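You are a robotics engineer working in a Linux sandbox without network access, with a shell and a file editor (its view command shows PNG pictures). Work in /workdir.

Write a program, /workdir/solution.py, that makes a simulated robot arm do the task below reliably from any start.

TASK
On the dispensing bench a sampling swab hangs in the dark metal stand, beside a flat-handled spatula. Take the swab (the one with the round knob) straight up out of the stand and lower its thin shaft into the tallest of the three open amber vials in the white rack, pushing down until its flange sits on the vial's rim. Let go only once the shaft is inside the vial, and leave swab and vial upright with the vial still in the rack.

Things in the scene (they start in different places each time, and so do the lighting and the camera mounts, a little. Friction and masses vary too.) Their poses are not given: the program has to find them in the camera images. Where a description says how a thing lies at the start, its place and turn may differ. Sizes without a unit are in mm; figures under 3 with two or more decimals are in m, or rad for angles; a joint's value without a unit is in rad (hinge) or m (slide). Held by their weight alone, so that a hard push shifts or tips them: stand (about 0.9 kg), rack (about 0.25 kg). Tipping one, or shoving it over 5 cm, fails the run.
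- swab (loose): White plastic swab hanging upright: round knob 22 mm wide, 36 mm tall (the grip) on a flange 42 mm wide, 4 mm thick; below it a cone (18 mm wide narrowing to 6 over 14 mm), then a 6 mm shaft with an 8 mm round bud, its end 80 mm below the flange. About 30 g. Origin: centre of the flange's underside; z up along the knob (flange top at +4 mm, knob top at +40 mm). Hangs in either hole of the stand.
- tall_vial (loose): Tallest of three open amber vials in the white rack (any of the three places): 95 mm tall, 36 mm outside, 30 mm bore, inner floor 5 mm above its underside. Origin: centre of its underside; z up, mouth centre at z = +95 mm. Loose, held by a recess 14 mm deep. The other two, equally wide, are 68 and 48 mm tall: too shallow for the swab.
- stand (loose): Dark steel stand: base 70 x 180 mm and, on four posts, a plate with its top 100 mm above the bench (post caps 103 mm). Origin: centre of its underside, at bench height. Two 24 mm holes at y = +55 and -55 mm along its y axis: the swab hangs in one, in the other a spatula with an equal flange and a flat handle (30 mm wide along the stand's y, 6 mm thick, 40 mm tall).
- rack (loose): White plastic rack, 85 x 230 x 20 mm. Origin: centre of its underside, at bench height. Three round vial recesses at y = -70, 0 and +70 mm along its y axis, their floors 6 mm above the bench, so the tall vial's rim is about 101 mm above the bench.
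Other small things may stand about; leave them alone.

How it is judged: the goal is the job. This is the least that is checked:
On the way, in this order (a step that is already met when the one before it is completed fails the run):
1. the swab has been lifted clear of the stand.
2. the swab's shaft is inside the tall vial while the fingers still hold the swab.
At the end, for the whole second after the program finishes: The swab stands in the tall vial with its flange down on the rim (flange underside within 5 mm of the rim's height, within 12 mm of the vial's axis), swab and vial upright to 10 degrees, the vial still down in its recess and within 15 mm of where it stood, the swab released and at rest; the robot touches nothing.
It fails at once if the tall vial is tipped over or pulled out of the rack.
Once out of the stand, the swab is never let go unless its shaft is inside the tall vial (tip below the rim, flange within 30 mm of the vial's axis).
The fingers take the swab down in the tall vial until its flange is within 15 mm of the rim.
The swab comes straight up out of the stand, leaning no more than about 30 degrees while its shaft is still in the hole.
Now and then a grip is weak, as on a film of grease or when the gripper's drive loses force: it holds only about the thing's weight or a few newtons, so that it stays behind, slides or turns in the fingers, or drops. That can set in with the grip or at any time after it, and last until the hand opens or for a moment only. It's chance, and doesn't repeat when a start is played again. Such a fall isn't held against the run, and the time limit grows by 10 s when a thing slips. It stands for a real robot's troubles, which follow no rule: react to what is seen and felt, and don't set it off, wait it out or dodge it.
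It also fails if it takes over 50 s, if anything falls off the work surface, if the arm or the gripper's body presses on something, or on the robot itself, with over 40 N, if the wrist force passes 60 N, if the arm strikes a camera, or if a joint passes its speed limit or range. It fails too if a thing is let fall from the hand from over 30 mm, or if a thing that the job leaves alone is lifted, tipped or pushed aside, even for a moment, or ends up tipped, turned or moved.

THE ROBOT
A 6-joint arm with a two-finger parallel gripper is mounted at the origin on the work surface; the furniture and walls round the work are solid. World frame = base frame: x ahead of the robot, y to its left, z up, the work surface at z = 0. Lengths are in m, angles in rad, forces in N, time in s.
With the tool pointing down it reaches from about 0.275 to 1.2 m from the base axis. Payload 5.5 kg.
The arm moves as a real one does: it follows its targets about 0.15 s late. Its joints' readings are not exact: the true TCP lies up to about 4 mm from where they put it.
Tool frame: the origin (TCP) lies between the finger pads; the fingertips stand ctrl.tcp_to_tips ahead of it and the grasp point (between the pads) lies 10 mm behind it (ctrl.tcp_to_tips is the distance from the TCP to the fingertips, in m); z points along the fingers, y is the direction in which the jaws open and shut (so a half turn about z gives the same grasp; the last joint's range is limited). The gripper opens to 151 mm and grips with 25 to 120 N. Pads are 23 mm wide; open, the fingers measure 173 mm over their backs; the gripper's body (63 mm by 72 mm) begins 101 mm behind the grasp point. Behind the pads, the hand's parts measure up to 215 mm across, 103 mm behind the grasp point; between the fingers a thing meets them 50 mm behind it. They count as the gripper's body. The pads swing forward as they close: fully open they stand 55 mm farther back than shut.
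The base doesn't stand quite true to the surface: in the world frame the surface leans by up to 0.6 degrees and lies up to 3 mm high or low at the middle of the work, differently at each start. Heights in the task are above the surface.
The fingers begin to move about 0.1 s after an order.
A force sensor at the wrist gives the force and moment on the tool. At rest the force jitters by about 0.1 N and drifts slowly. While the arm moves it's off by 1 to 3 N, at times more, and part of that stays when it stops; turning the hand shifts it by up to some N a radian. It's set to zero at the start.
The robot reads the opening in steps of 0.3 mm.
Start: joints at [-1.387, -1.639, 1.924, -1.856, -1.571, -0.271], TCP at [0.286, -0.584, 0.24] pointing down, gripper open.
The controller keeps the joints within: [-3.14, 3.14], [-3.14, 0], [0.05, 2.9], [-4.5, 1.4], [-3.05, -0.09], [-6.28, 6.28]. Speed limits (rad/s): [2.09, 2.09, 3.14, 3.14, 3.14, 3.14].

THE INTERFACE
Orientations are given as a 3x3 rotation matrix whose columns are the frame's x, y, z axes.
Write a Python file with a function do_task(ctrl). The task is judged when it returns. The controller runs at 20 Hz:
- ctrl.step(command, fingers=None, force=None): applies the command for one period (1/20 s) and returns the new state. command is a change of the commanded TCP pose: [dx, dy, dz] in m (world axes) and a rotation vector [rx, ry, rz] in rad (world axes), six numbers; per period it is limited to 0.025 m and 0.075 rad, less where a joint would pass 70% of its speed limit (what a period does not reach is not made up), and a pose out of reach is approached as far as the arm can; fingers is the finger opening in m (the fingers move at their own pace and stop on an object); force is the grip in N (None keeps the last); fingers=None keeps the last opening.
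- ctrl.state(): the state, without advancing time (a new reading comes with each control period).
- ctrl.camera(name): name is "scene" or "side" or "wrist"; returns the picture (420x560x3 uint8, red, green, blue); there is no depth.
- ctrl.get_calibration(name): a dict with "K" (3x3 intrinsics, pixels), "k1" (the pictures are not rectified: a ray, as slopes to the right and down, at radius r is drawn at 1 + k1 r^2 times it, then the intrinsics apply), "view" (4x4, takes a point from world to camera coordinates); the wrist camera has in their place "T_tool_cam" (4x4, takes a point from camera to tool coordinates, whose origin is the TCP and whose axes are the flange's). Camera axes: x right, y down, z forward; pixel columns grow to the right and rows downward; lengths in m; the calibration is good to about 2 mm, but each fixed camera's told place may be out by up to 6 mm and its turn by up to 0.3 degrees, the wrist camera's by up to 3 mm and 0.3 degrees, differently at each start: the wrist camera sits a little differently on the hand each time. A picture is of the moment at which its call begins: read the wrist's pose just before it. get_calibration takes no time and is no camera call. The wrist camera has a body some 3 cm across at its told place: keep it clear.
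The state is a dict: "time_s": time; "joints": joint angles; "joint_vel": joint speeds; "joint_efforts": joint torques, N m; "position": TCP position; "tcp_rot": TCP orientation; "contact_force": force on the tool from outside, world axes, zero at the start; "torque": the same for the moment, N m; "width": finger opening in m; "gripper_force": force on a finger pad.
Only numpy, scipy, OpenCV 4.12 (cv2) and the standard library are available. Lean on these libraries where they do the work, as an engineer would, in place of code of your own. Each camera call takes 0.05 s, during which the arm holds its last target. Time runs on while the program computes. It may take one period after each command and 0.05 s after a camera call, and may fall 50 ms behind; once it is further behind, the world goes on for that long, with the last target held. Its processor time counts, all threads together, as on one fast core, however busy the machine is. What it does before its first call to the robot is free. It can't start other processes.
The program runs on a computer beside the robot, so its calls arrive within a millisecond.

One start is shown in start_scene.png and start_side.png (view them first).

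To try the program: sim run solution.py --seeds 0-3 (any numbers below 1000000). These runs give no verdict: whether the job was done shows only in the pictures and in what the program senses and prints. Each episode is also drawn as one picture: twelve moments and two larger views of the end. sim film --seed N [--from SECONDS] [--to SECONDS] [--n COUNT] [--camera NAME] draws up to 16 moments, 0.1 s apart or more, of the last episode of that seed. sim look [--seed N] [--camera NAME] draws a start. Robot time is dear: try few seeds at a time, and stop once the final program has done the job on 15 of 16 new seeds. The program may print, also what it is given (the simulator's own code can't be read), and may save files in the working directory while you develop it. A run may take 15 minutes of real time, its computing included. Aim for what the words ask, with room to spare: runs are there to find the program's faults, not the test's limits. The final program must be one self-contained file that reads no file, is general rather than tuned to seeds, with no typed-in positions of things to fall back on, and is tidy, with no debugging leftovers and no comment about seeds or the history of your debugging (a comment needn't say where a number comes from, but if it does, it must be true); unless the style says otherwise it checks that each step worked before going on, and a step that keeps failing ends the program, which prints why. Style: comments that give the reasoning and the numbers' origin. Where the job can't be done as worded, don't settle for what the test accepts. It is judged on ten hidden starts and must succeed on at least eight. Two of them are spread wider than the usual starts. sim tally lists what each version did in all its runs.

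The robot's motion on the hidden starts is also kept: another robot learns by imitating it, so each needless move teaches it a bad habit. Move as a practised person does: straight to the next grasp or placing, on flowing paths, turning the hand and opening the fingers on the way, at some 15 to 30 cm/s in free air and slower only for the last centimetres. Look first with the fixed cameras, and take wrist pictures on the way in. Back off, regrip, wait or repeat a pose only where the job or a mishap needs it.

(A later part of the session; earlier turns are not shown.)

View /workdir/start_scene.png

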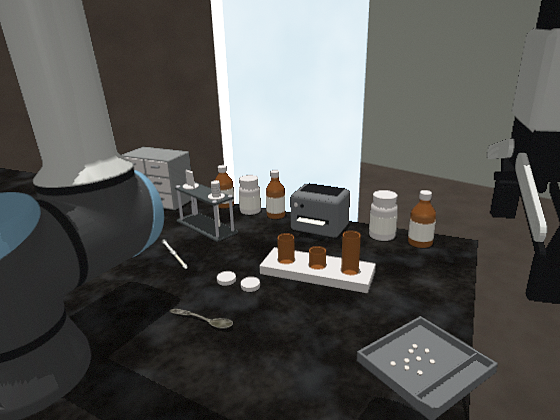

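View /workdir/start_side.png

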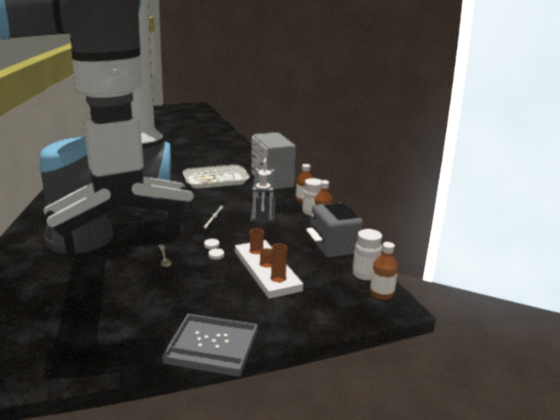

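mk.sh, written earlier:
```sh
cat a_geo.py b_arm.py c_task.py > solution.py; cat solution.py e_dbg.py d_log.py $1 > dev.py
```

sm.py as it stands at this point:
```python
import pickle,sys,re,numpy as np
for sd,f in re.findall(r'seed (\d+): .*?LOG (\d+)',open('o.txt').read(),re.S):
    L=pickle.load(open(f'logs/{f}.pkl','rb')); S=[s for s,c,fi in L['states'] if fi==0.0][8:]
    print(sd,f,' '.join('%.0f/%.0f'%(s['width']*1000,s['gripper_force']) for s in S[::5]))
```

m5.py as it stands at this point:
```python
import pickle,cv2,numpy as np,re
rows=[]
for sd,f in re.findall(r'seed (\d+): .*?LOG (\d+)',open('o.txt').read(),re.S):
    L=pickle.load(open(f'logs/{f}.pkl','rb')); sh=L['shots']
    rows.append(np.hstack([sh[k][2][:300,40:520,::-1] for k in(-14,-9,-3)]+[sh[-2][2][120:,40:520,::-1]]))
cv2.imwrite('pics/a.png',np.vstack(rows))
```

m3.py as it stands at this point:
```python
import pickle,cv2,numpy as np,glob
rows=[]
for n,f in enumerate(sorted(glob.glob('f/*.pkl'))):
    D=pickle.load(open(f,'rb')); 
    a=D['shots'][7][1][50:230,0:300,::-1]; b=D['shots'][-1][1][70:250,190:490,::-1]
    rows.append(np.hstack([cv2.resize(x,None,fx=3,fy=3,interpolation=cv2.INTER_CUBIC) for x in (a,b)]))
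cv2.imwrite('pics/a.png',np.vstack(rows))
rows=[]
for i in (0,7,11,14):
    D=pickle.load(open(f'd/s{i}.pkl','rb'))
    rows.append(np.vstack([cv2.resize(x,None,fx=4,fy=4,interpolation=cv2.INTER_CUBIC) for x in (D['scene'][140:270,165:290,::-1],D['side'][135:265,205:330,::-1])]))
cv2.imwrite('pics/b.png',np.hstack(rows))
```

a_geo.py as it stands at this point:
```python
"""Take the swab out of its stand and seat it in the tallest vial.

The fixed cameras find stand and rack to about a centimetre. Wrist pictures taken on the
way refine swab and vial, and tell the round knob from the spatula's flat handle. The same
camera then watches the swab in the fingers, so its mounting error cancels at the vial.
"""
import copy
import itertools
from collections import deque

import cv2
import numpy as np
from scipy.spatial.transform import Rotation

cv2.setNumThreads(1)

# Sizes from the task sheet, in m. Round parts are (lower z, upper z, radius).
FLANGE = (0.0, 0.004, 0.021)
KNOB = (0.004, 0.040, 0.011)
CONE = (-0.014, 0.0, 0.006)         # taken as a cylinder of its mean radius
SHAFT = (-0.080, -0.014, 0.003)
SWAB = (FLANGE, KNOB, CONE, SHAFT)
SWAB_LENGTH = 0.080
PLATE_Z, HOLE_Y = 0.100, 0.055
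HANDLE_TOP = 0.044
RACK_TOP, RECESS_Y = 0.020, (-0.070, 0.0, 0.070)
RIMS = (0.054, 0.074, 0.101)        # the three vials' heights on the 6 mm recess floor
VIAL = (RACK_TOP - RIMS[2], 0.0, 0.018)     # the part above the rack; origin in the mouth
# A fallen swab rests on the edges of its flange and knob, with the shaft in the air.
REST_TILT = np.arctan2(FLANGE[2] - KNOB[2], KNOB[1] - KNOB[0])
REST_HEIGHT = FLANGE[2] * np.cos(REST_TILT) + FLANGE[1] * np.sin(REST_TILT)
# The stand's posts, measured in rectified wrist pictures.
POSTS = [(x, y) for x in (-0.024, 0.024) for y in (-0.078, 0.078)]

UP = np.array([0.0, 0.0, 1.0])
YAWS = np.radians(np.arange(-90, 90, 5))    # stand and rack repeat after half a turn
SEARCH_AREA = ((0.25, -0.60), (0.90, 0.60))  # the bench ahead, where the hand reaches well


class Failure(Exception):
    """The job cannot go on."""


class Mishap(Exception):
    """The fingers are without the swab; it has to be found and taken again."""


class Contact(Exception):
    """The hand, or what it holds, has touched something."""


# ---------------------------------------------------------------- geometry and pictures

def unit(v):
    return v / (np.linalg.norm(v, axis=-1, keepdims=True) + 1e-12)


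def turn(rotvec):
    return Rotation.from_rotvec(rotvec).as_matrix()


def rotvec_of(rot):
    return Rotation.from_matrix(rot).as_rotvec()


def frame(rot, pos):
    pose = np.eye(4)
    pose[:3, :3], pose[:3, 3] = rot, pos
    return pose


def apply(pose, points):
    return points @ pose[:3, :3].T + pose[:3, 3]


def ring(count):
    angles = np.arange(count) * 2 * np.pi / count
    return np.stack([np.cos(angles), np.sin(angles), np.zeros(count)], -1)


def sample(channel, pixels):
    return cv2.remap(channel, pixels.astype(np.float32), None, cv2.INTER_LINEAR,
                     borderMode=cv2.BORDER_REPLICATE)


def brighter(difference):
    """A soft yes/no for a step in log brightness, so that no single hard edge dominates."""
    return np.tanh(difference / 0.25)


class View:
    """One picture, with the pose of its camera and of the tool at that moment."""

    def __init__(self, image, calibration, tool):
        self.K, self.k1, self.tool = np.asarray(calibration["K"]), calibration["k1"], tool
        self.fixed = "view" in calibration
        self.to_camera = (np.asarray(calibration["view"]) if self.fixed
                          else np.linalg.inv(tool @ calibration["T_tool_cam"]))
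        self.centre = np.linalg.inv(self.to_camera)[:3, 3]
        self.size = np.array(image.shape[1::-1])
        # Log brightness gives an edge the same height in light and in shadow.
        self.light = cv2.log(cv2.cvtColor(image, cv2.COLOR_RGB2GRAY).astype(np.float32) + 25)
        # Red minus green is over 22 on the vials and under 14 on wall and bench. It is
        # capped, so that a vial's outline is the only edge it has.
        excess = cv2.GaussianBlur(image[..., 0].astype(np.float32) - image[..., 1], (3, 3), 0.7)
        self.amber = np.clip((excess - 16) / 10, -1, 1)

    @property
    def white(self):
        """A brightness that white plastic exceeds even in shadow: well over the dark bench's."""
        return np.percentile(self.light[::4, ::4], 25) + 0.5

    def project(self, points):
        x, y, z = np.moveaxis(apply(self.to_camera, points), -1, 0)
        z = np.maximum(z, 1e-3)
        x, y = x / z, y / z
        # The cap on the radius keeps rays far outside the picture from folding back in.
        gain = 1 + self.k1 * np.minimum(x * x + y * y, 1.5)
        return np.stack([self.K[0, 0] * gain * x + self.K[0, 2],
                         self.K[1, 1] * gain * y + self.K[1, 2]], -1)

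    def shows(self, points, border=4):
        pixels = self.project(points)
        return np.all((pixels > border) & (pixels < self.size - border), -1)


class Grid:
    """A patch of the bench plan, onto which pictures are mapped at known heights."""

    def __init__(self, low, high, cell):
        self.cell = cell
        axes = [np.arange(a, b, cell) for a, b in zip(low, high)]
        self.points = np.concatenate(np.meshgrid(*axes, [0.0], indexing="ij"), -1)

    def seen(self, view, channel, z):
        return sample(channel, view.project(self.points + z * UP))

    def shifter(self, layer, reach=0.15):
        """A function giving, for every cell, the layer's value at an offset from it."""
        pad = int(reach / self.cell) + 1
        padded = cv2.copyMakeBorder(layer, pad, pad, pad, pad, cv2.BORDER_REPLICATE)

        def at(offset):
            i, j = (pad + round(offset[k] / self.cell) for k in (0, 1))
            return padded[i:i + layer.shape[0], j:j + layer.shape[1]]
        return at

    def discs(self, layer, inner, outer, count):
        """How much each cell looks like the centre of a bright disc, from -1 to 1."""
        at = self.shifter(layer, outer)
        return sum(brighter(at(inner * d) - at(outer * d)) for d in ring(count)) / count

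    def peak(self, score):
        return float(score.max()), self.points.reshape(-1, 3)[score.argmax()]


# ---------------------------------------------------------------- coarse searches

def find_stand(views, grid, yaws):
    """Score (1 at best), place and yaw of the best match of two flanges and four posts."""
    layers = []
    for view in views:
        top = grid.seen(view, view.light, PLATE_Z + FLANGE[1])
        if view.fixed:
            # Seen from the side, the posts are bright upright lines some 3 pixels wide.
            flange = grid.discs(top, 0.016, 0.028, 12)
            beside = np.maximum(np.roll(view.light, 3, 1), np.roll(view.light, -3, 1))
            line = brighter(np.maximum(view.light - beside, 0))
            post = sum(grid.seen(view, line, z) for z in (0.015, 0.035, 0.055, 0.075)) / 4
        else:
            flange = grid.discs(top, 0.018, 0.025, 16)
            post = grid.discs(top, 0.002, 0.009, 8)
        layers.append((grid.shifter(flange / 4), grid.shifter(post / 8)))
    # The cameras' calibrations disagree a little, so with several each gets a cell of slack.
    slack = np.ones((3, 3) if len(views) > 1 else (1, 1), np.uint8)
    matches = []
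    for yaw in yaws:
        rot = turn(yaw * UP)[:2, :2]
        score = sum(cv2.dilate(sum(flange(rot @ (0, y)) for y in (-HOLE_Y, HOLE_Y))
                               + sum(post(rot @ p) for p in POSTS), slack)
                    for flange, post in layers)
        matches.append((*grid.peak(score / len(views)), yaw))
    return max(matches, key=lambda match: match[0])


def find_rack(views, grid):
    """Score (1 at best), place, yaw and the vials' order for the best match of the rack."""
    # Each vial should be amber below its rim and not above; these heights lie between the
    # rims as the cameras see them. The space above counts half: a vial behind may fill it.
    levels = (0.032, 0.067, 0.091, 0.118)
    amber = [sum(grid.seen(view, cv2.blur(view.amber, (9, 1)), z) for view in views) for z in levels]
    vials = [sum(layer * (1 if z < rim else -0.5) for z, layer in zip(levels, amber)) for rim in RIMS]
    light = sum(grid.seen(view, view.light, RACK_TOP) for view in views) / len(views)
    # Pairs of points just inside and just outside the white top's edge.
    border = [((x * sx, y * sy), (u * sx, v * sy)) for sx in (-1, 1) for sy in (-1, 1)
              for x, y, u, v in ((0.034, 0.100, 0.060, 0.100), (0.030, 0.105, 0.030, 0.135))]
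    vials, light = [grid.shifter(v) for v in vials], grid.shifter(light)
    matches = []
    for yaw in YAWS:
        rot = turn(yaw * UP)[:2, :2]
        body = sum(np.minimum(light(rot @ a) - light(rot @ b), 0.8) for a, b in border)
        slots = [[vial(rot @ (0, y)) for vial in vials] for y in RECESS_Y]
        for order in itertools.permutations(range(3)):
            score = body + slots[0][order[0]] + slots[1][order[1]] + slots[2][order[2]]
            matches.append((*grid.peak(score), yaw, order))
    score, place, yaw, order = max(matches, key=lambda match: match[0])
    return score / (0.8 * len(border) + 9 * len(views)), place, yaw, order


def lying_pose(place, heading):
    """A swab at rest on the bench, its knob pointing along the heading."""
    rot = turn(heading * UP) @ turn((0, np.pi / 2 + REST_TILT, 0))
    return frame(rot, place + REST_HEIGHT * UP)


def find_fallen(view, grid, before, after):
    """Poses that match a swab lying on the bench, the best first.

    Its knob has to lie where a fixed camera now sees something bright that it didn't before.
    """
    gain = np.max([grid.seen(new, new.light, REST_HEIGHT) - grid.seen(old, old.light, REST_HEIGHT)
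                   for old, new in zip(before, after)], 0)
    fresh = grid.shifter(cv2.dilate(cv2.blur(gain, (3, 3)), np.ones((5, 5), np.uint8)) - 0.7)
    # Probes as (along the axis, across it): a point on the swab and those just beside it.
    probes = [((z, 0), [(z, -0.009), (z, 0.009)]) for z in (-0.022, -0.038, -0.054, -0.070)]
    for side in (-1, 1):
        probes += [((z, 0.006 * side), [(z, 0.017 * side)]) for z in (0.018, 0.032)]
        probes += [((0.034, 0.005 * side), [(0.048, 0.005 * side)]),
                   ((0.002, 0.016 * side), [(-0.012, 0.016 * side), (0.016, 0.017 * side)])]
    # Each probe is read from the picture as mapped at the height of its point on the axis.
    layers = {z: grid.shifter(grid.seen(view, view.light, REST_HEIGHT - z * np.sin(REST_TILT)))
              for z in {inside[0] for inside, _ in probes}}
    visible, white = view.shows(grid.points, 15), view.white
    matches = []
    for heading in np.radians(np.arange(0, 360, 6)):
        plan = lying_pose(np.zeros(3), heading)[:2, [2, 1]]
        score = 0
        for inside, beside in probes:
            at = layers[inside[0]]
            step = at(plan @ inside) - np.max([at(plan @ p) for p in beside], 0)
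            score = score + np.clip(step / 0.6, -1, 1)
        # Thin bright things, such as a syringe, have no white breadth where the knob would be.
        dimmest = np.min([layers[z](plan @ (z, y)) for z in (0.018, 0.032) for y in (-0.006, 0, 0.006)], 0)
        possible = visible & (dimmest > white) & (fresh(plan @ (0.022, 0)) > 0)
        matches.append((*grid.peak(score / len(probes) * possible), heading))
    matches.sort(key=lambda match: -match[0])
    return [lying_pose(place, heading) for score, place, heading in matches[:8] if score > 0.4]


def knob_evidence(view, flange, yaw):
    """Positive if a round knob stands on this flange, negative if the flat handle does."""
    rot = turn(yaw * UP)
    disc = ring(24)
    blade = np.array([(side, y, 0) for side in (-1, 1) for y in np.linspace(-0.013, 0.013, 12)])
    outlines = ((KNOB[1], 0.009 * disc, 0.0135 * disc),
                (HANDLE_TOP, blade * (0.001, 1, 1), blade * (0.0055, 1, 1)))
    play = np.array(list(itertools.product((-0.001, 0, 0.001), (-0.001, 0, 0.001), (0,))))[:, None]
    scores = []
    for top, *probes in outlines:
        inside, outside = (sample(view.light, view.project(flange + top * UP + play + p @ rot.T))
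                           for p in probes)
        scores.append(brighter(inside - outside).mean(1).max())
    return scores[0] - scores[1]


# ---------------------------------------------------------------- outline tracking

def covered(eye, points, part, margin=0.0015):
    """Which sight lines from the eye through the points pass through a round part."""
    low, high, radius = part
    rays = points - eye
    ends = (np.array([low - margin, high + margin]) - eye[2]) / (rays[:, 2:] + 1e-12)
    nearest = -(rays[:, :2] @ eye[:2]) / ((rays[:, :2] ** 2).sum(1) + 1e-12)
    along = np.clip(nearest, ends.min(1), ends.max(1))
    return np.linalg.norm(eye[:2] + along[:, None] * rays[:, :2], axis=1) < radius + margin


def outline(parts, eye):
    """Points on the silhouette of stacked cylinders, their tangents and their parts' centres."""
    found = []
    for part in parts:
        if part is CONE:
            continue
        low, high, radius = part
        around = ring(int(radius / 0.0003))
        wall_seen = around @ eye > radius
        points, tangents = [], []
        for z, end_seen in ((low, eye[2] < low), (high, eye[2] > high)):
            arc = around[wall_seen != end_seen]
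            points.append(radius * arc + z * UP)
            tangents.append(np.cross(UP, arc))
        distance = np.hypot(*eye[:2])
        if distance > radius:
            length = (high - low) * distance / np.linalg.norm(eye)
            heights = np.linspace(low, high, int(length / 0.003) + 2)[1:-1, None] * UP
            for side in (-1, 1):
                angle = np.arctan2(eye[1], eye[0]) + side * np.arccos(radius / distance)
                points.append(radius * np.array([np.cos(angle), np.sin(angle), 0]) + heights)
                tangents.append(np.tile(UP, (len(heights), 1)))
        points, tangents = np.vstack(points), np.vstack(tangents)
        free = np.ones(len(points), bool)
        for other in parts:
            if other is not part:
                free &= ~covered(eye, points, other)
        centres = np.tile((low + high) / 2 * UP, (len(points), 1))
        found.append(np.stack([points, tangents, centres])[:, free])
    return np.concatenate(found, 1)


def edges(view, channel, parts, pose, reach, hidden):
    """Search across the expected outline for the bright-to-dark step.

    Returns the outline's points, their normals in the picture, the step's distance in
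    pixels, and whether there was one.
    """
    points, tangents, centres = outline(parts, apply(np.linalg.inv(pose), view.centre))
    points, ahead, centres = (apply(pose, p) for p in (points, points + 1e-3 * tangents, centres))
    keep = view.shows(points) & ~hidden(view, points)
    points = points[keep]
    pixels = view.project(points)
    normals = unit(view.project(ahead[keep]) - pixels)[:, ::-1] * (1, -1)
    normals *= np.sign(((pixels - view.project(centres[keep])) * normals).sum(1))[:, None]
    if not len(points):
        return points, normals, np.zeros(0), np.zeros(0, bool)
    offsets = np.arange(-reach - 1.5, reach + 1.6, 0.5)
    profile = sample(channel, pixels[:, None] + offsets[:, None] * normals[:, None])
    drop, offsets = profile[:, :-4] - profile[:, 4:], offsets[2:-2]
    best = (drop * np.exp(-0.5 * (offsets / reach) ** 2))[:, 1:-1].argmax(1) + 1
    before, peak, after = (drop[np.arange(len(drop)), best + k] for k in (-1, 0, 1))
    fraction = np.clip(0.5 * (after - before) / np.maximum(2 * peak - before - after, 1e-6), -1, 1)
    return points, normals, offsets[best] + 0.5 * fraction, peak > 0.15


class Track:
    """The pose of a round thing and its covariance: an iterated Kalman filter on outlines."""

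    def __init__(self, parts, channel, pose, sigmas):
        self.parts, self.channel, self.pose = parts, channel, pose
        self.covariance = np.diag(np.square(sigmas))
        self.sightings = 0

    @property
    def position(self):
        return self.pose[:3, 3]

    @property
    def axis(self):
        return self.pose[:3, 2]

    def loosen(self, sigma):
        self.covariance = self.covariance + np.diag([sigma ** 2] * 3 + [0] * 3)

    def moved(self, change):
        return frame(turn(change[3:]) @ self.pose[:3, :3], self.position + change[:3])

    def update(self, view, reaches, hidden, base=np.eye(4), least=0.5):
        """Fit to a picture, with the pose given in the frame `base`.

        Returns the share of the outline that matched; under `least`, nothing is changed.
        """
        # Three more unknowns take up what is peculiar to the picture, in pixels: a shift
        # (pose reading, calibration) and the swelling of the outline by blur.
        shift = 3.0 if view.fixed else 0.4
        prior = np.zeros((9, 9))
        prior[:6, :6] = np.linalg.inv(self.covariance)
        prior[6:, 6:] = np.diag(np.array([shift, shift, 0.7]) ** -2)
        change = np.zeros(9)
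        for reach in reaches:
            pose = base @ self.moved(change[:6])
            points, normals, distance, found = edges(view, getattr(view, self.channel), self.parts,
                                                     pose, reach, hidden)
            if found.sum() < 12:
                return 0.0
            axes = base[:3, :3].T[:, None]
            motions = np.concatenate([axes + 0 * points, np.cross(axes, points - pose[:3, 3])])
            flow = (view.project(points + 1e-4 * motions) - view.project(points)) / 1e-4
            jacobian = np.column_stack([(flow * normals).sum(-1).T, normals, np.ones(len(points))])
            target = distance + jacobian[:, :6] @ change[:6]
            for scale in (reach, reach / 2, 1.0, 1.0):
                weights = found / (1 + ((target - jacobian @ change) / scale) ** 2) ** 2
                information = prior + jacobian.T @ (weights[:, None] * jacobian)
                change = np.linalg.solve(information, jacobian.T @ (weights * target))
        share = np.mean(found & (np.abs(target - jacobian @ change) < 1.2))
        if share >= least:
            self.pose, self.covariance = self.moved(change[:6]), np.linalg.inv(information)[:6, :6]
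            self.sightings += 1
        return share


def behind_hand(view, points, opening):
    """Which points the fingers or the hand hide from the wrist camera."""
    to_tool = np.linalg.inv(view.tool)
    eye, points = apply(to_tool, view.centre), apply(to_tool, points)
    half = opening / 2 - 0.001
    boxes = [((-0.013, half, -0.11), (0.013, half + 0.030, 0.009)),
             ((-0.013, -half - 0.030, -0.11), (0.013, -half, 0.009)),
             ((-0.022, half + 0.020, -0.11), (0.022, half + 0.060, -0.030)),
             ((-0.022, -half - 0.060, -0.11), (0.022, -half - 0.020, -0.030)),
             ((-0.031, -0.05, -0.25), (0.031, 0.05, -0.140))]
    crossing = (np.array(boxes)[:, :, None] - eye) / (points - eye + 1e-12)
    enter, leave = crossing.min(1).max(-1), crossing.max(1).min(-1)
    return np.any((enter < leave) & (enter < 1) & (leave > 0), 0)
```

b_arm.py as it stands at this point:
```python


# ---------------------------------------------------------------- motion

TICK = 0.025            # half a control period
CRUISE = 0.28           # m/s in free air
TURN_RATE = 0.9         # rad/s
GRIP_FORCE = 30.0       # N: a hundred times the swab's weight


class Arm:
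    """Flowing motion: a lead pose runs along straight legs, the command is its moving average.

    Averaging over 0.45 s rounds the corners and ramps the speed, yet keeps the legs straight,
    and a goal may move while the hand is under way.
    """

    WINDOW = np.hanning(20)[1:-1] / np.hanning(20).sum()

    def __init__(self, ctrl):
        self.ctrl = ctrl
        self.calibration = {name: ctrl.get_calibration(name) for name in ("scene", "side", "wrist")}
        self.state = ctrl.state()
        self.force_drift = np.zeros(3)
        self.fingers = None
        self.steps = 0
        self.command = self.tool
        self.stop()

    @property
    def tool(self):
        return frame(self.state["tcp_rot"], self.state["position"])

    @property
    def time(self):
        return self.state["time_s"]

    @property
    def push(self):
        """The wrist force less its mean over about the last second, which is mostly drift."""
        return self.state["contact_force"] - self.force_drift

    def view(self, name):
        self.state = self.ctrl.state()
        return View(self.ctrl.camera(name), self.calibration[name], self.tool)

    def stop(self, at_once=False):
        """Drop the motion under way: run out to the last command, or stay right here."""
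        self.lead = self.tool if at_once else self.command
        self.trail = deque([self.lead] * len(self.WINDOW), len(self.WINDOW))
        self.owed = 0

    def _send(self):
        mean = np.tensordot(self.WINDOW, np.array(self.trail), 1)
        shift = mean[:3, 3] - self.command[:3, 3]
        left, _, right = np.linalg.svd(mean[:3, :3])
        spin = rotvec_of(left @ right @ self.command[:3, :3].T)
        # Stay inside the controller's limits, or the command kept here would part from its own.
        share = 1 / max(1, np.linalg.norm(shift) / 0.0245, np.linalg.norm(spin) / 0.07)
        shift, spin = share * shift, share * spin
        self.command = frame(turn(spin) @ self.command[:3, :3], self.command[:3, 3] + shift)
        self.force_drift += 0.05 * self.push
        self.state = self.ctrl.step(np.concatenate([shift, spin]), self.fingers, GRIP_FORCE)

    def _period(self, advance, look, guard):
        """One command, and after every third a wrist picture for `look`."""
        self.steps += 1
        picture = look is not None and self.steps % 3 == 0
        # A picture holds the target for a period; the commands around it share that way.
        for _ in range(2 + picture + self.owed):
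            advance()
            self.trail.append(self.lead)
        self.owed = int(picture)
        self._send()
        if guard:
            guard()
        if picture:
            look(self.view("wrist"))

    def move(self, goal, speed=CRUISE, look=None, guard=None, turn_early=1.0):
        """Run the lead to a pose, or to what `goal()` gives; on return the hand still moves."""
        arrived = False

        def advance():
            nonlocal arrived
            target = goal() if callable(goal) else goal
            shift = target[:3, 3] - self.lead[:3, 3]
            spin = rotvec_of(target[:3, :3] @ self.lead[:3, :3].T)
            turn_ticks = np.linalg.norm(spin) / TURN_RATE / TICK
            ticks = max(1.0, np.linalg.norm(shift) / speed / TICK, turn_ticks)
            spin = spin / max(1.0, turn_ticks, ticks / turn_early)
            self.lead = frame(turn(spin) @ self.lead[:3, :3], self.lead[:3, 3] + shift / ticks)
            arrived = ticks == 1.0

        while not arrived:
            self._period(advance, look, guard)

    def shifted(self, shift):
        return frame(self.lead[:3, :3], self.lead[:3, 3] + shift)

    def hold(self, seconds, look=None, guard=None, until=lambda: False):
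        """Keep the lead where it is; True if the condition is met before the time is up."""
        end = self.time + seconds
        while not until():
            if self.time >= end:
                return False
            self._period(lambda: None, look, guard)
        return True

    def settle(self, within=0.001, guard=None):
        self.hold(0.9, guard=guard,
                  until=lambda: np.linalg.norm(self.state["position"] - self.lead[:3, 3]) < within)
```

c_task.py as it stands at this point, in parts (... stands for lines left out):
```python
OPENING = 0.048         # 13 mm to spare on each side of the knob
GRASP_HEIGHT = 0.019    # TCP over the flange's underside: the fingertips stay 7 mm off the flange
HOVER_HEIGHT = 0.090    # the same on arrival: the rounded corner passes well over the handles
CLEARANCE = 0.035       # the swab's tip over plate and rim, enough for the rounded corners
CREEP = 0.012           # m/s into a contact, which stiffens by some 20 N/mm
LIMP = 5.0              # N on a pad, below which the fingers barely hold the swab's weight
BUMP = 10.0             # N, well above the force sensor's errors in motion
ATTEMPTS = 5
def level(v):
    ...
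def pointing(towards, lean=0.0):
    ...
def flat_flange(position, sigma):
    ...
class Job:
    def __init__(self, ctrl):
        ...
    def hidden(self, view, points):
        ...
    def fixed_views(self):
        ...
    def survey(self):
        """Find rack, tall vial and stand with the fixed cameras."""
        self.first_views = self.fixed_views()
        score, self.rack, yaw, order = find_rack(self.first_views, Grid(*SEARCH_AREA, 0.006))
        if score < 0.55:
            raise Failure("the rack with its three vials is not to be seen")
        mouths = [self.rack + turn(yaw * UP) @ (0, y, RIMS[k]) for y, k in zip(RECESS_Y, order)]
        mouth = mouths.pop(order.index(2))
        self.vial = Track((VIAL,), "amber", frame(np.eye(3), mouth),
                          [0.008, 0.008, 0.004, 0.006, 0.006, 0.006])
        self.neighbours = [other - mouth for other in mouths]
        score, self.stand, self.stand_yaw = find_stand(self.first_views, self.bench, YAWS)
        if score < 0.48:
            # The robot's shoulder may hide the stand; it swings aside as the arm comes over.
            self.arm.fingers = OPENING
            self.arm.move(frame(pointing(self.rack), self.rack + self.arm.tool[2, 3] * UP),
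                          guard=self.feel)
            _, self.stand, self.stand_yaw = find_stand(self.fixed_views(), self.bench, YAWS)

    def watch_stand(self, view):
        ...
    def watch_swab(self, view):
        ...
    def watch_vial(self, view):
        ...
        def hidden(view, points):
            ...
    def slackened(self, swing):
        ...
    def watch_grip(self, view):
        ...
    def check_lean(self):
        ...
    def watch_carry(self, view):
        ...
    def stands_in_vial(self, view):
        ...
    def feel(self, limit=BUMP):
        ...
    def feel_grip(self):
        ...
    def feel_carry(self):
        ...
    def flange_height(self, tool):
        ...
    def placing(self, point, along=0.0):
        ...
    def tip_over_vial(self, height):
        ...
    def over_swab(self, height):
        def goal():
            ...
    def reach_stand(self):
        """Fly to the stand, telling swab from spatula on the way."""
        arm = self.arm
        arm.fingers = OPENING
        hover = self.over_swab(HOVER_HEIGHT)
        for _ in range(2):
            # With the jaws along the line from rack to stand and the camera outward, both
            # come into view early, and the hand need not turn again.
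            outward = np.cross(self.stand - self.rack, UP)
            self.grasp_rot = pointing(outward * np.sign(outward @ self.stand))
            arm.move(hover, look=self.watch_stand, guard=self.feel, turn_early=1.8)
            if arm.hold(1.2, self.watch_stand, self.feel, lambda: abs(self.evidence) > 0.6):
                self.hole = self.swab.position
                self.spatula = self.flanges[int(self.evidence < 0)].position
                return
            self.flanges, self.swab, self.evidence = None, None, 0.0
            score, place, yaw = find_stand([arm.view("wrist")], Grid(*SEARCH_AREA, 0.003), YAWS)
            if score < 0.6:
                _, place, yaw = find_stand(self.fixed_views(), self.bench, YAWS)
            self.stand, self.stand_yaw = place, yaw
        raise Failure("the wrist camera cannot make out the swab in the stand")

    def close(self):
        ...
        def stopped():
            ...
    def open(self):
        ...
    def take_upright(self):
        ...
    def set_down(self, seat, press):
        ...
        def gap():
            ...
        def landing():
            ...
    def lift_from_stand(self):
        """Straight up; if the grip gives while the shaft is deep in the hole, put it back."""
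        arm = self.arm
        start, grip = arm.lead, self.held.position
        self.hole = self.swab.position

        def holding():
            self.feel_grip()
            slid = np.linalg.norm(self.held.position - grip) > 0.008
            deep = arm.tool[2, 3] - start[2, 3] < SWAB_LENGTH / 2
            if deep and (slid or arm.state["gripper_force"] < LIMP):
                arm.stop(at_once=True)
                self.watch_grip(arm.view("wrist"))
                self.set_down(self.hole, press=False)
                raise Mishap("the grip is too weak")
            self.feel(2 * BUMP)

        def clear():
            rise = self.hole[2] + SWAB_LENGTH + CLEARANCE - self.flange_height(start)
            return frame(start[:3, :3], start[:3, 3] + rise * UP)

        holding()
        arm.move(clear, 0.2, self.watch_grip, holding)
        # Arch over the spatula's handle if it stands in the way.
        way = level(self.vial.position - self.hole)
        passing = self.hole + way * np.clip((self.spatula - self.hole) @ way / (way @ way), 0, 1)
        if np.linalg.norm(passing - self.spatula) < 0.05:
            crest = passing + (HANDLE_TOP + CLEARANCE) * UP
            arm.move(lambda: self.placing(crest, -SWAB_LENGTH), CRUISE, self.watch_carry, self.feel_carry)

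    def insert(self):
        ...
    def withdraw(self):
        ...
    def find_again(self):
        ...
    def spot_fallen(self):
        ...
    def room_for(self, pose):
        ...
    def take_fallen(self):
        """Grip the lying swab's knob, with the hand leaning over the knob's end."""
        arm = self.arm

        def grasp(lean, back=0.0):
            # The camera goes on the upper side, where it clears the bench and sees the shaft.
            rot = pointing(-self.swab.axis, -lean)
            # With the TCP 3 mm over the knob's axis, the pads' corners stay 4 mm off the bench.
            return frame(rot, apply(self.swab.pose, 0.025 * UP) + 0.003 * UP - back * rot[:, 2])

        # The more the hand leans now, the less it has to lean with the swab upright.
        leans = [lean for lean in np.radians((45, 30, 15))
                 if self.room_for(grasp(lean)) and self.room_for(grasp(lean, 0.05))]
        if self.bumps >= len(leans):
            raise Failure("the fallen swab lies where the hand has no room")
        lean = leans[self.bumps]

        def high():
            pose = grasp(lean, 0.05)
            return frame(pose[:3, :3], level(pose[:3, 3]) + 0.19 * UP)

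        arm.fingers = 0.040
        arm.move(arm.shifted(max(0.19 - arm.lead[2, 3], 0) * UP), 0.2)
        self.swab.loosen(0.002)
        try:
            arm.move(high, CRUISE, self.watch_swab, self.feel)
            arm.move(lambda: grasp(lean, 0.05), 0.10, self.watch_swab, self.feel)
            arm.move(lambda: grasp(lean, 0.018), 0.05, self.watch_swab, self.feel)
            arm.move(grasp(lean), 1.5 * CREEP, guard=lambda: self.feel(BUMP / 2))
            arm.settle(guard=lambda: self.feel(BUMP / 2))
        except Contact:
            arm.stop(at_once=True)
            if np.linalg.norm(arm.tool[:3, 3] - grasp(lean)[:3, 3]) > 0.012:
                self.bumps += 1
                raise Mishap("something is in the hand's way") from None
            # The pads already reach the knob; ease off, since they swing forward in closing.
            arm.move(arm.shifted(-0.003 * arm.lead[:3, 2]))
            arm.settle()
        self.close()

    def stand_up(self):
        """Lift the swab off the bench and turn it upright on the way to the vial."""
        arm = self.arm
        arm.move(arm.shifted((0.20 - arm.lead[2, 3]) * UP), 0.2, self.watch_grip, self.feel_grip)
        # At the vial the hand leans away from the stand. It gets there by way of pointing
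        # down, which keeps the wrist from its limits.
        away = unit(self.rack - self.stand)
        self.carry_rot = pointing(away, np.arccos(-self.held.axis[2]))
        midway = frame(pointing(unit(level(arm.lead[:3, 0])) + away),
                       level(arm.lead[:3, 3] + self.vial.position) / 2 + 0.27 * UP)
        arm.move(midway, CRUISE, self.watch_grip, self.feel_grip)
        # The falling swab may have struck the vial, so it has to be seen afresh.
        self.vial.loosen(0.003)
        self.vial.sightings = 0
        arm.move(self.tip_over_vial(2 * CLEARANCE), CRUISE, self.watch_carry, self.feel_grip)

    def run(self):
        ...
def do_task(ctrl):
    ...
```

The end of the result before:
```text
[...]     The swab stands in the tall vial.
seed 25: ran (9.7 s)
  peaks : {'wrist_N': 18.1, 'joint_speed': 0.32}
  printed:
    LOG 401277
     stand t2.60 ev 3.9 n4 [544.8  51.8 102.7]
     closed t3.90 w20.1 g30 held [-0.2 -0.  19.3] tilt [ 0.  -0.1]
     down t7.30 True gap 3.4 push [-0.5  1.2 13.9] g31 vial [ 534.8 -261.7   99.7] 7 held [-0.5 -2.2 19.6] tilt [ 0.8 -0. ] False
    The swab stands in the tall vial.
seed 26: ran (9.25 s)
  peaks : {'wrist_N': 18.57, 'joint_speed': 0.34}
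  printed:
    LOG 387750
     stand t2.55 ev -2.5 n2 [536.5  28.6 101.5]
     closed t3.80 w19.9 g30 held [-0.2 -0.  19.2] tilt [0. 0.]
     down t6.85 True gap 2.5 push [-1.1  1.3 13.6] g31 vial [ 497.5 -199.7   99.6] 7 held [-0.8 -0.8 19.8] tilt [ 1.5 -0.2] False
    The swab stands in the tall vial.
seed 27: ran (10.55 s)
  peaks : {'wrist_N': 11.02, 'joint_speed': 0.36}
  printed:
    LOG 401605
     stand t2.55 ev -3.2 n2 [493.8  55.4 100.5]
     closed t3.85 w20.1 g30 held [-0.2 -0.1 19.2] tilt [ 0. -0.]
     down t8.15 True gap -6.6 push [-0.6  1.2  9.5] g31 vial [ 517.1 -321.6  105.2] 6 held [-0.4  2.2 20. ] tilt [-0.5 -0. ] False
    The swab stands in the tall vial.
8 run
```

```bash
cd /workdir; cat > pl.py <<'E'
import pickle,re,numpy as np,cv2,sys
rows=[];ends=[]
for sd,f in re.findall(r'seed (\d+): .*?LOG (\d+)',open('o.txt').read(),re.S):
    L=pickle.load(open(f'logs/{f}.pkl','rb')); S=[s for s,c,fi in L['states']]
    t=np.array([s['time_s'] for s in S]);P=np.array([s['position'] for s in S]);F=np.array([s['contact_force'] for s in S]);G=np.array([s['gripper_force'] for s in S])
    v=np.linalg.norm(np.diff(P,axis=0),axis=1)/np.diff(t); im=np.full((200,1500,3),255,'u1'); k=780/max(t[-1],10)
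    for y,c in((np.r_[0,v]*500,(255,0,0)),(F[:,2]*5+20,(0,0,255)),(G*3,(0,160,0))): cv2.polylines(im,[np.int32(np.c_[t*k,195-y])],False,c)
    cv2.polylines(im,[np.int32(np.c_[1250+P[:,1]*700,199-P[:,2]*650])],False,(0,0,0)); cv2.putText(im,sd,(5,20),0,.7,0,2); rows.append(im)
    if sd in sys.argv[1:]:
        for s in S[-50:-18]: print('%.2f z%.1f'%(s['time_s'],s['position'][2]*1e3),s['contact_force'].round(1),round(s['gripper_force']))
cv2.imwrite('pics/a.png',np.vstack(rows[:9]))
E
cat > ends.py <<'E'
import re,cv2,numpy as np
ims=[]
for sd,p in re.findall(r'seed (\d+) drawn, picture: (\S+)',open('o.txt').read()):
    im=cv2.imread(p); x=np.hstack([im[790:990,215:415],im[830:1030,810:1010]]); x=cv2.resize(x,None,fx=1.2,fy=1.2,interpolation=cv2.INTER_CUBIC); cv2.putText(x,sd,(5,20),0,.7,(0,255,0),2); ims.append(x)
while len(ims)%4: ims.append(ims[0]*0)
cv2.imwrite('pics/b.png',np.vstack([np.hstack(ims[i:i+4]) for i in range(0,len(ims),4)]))
E
python3 pl.py 27; python3 ends.py
```

View /workdir/pics/a.png

View /workdir/pics/b.png

```text
6.70 z182.1 [-0.9  1.6 -0. ] 30
6.80 z168.8 [-0.3  1.8 -2.5] 30
6.85 z163.2 [-0.7  1.4  0.5] 30
6.90 z157.0 [-0.1  1.7 -0.5] 30
6.95 z150.7 [-0.1  2.1  0. ] 30
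7.00 z144.8 [-0.9  1.9 -0.6] 30
7.05 z139.9 [-1.2  1.6 -0.6] 30
7.10 z135.9 [-0.8  1.4 -0.9] 30
7.15 z133.0 [-0.7  1.4 -0.5] 30
7.20 z131.0 [-0.6  1.6 -0.4] 30
7.25 z129.6 [-0.4  1.5 -0.5] 30
7.30 z128.7 [-0.5  1.7 -0.3] 30
7.35 z128.0 [-0.3  1.7 -0.2] 30
7.40 z127.3 [-0.4  1.5  0.1] 30
7.45 z126.7 [-0.7  1.6 -0.2] 30
7.50 z126.1 [-0.5  1.6 -0.3] 30
7.55 z125.5 [-0.4  1.6 -0.1] 30
7.60 z124.9 [-0.2  1.7 -0.2] 30
7.65 z124.3 [-0.2  1.8 -0.3] 30
7.70 z123.7 [-0.4  1.6 -0.3] 30
7.75 z123.1 [-0.5  1.5 -0.3] 30
7.80 z122.5 [-0.5  1.5 -0.1] 30
7.85 z121.9 [-0.3  1.5 -0.2] 30
7.90 z121.3 [-0.2  1.6 -0.2] 30
7.95 z120.7 [-0.4  1.6 -0.3] 30
8.00 z120.1 [-0.6  1.6 -0.1] 30
8.05 z119.5 [-0.4  1.7 -0.1] 30
8.10 z118.9 [-0.3  1.7 -0.1] 30
8.15 z118.7 [-1.1  2.7  9.3] 31
8.20 z118.6 [-1.6  3.2 12.3] 31
8.25 z118.7 [-1.2  2.3  8.5] 31
8.30 z118.6 [-0.4  1.7 -0. ] 0
```

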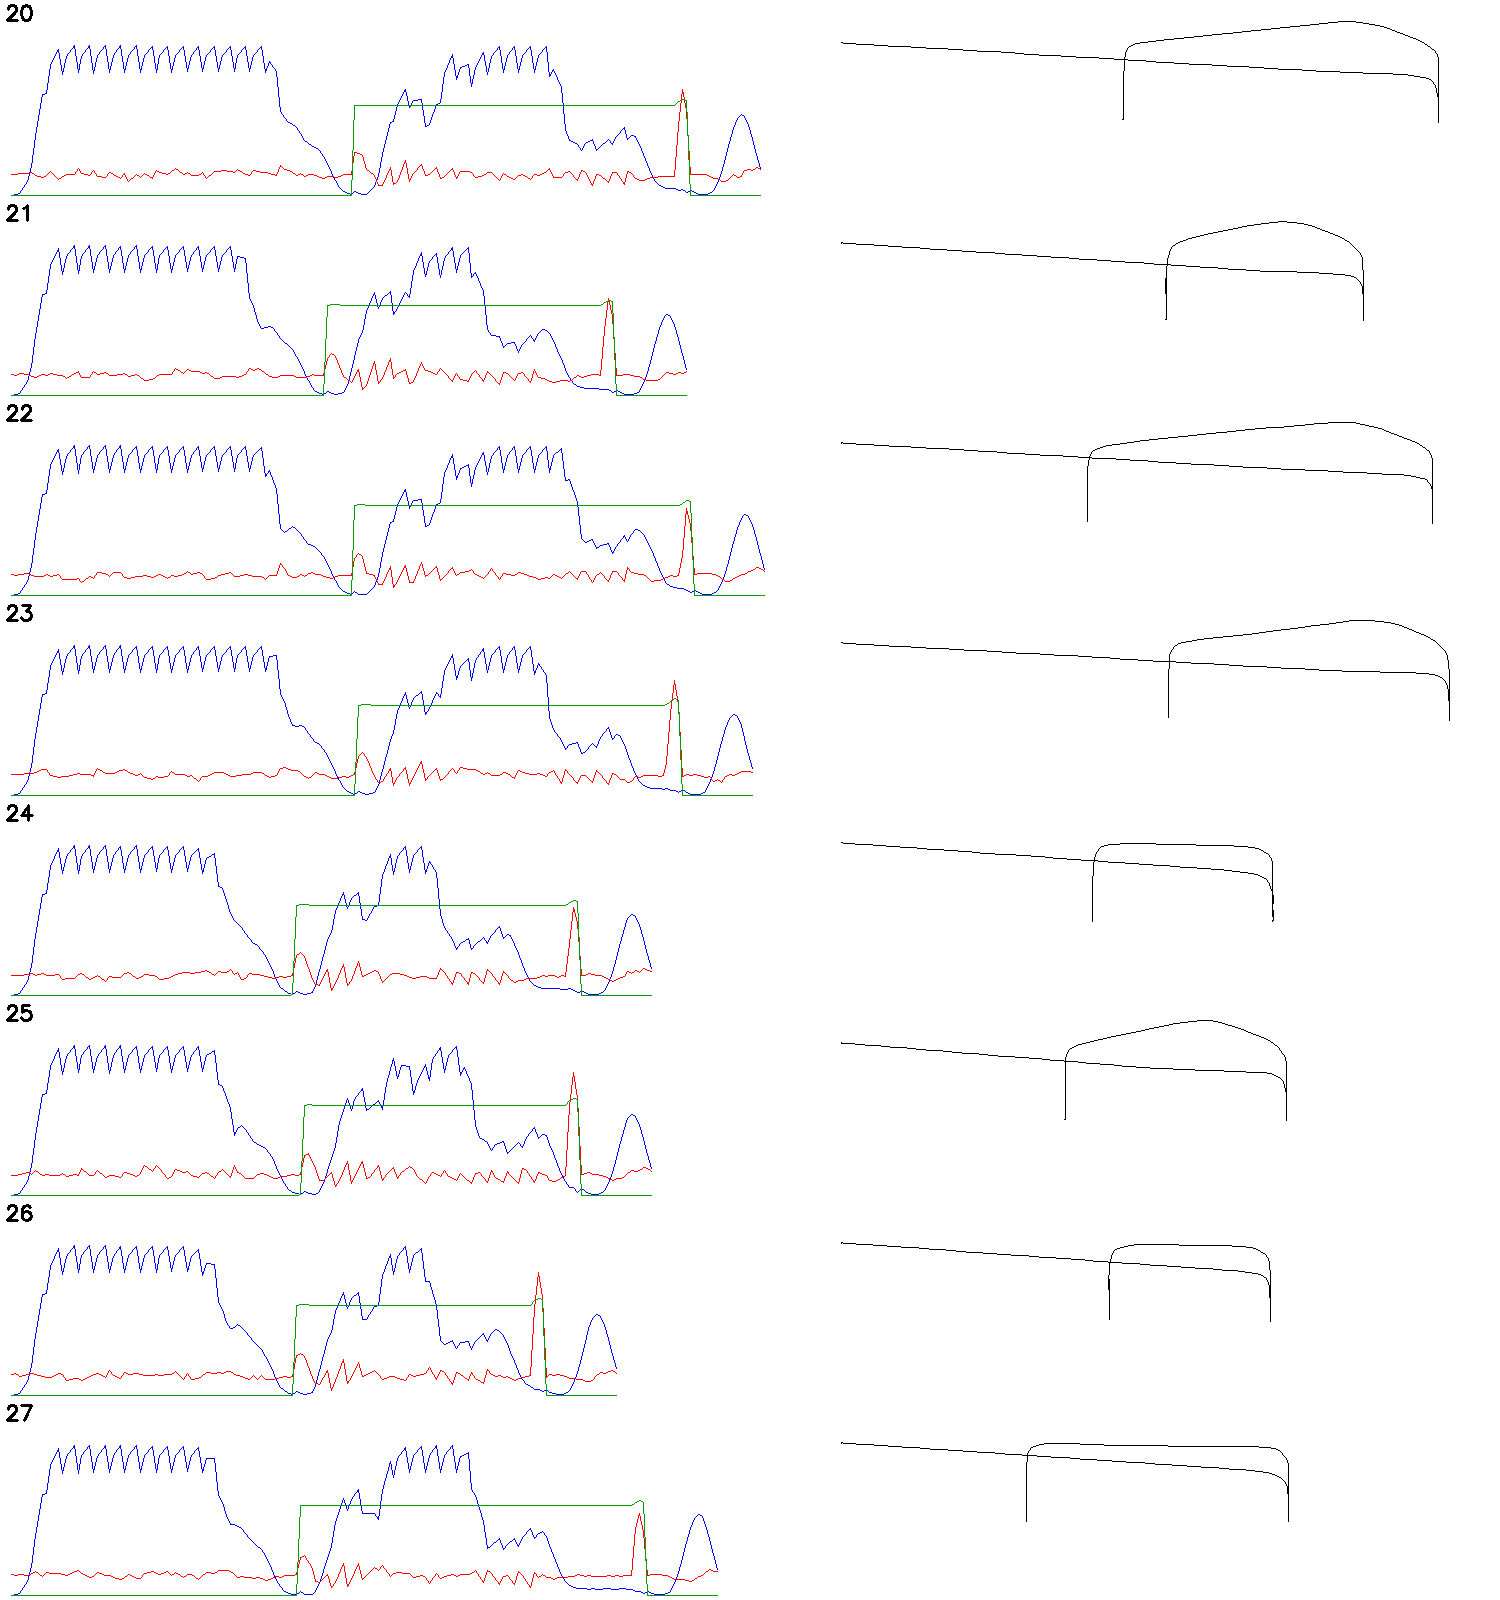

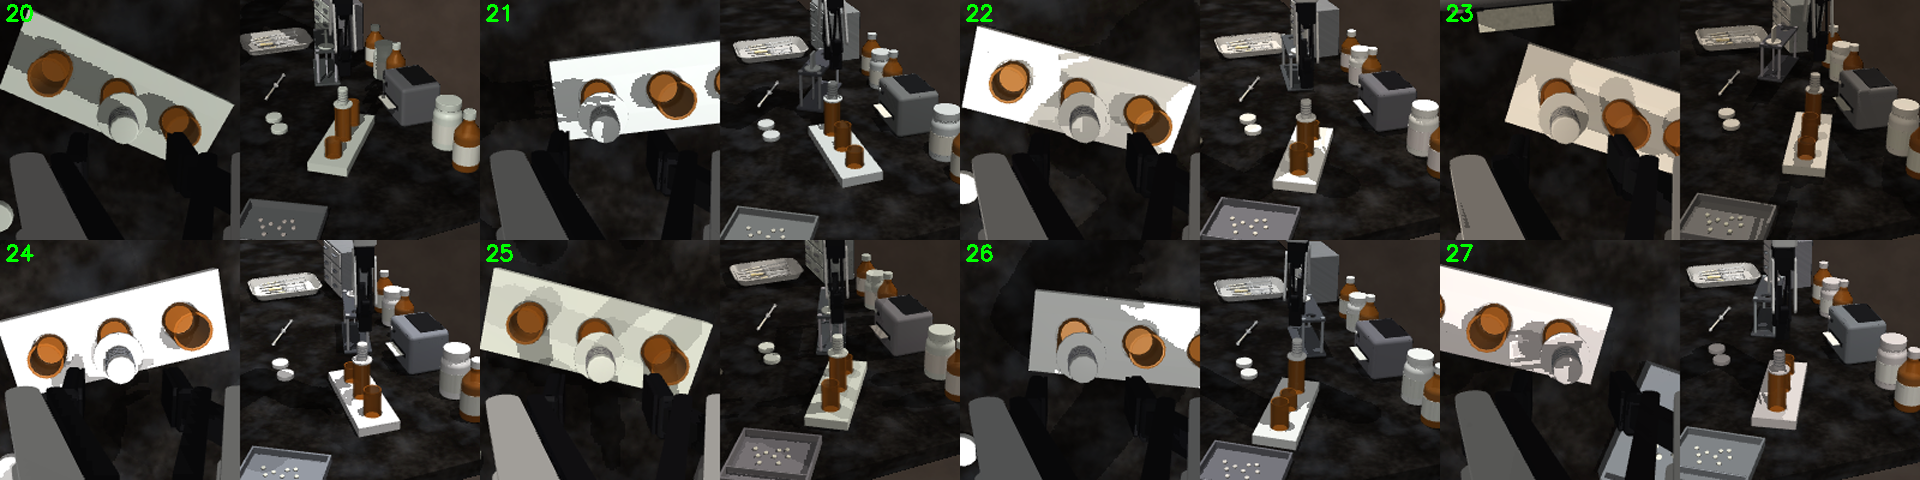

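```bash
cd /workdir; python3 - <<'E'
s=open('a_geo.py').read()
s=s.replace('''    def loosen(self, sigma):
        self.covariance = self.covariance + np.diag([sigma ** 2] * 3 + [0] * 3)''','''    def loosen(self, across, up=0.0):
        self.covariance = self.covariance + np.diag(np.square([across, across, up, 0, 0, 0]))''')
open('a_geo.py','w').write(s)
s=open('b_arm.py').read()
s=s.replace('''    def move(self, goal, speed=CRUISE, look=None, guard=None, turn_early=1.0):
        """Run the lead to a pose, or to what `goal()` gives; on return the hand still moves."""
        arrived = False

        def advance():
            nonlocal arrived
''','''    def move(self, goal, speed=CRUISE, look=None, guard=None, turn_early=1.0, look_within=np.inf):
        """Run the lead to a pose, or to what `goal()` gives; on return the hand still moves."""
        arrived, distance = False, np.inf

        def advance():
            nonlocal arrived, distance
''').replace('''            ticks = max(1.0, np.linalg.norm(shift) / speed / TICK, turn_ticks)''','''            distance = np.linalg.norm(shift)
            ticks = max(1.0, distance / speed / TICK, turn_ticks)''').replace('''        while not arrived:
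            self._period(advance, look, guard)''','''        while not arrived:
            self._period(advance, look if distance <= look_within else None, guard)''')
open('b_arm.py','w').write(s)
s=open('c_task.py').read()
s=s.replace("arm.move(hover, look=self.watch_stand, guard=self.feel, turn_early=1.8)","arm.move(hover, CRUISE, self.watch_stand, self.feel, turn_early=1.8, look_within=0.25)")
s=s.replace("[0.008, 0.008, 0.004, 0.006, 0.006, 0.006]","[0.008, 0.008, 0.001, 0.006, 0.006, 0.006]")
s=s.replace('''        self.hole = self.swab.position

        def holding''','''        self.hole = self.swab.position
        # Stand and rack share the bench, and the flange's height is measured better than the
        # rim's can be. Any error in it is also in the grip, and so drops out at the vial.
        self.vial.position[2] = self.hole[2] + RIMS[2] - PLATE_Z

        def holding''')
s=s.replace("self.vial.loosen(0.003)","self.vial.loosen(0.003, 0.003)").replace("self.swab.loosen(0.002)","self.swab.loosen(0.002, 0.002)")
open('c_task.py','w').write(s)
E
cat > sab.py <<'E'

_S={'n':0}
def SABOTAGE(spy,f):
    s=spy.last
    if f!=0.0 or _S['n']>=DUR: return f
    if 'p' not in _S: _S['p']=s['position'].copy()
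    d=s['position']-_S['p']
    if _S['n'] or COND(d,s):
        if not _S['n']: print(' SABOTAGE',round(s['time_s'],2),s['position']*1e3)
        _S['n']+=1; return WIDE
    return f
E
t(){ echo "== $1"; (cat sab.py; echo "$2") > s2.py; sh mk.sh s2.py; sim run dev.py --seeds $3 | tee o.txt | grep -v -e printed -e ' run$'| sed 's/(forces.*limit)//'; }
t stand "DUR=4;WIDE=.024;COND=lambda d,s:d[2]>.02" 30
t vial "DUR=4;WIDE=.024;COND=lambda d,s:np.hypot(*d[:2])>.1 and d[2]<.07" 31
t drop "DUR=4;WIDE=.024;COND=lambda d,s:np.hypot(*d[:2])>.17" 19
cp o.txt o19.txt
```

```text
== stand
seed 30: ran (13.05 s)
  peaks : {'wrist_N': 12.91, 'joint_speed': 0.37}
    LOG 413915
     stand t2.90 ev -2.8 n2 [515.3 151.7 100. ]
     closed t4.15 w20.1 g30 held [-0.2 -0.  19.3] tilt [0. 0.]
     SABOTAGE 4.65 [515.  152.6 146.7]
    At 5.2 s the swab slipped out of the fingers.
     found t5.50 stand [514.9 148.6  98.1] [ -0.  -0. 100.]
     closed t7.10 w20.1 g30 held [-0.2  0.  19.3] tilt [0. 0.]
     down t10.65 True gap 1.5 push [-0.9  0.2  8.2] g31 vial [ 507.2 -188.9   98.8] 6 held [-1.  -0.1 19.5] tilt [ 0.2 -0.5] False
    The swab stands in the tall vial.
seed 30 drawn, picture: /workdir/pics/film_58_30.png
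== vial
seed 31: stopped at 6.67 s: the force at the wrist passed 60 N (6.67 s)
  peaks : {'wrist_N': 60.89, 'joint_speed': 0.32}
    LOG 401846
     stand t2.45 ev -3.2 n2 [557.8  -3.2 100. ]
     closed t3.70 w20.1 g30 held [-0.2 -0.  19.3] tilt [ 0. -0.]
     SABOTAGE 6.3 [ 493.2 -292.2  183.2]
     down t6.65 False gap 21.3 push [-1.3 10.6 80.8] g41 vial [ 490.5 -295.3  102.4] 6 held [-1.3  2.8 19.6] tilt [ 0.7 -0.7] False
    At 6.7 s the swab met something on its way into the vial.
seed 31 drawn, picture: /workdir/pics/film_59_31.png
== drop
seed 19: ran (22.78 s, 0.18 s of it while the program computed)
  peaks : {'wrist_N': 19.36, 'joint_speed': 0.42}
    LOG 398524
     stand t2.60 ev -1.2 n1 [487.1  82.9 100.6]
     closed t3.90 w19.9 g30 held [-0.2 -0.1 19.3] tilt [0. 0.]
     SABOTAGE 5.5 [543.  -89.7 239.3]
    At 6.0 s the swab slipped out of the fingers.
     found t6.97 bench [519.5 -23.8  17.5] [ 52. -81. -25.]
     closed t13.53 w19.6 g32 held [19.7 -0.1 20.1] tilt [-49.5   0. ]
     down t20.38 True gap -1.8 push [-0.   1.2  3.4] g31 vial [ 605.5 -284.6   98.3] 13 held [20.7 -1.1 15.8] tilt [-50.2  -0.3] False
    The swab stands in the tall vial.
seed 19 drawn, picture: /workdir/pics/film_60_19.png
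```

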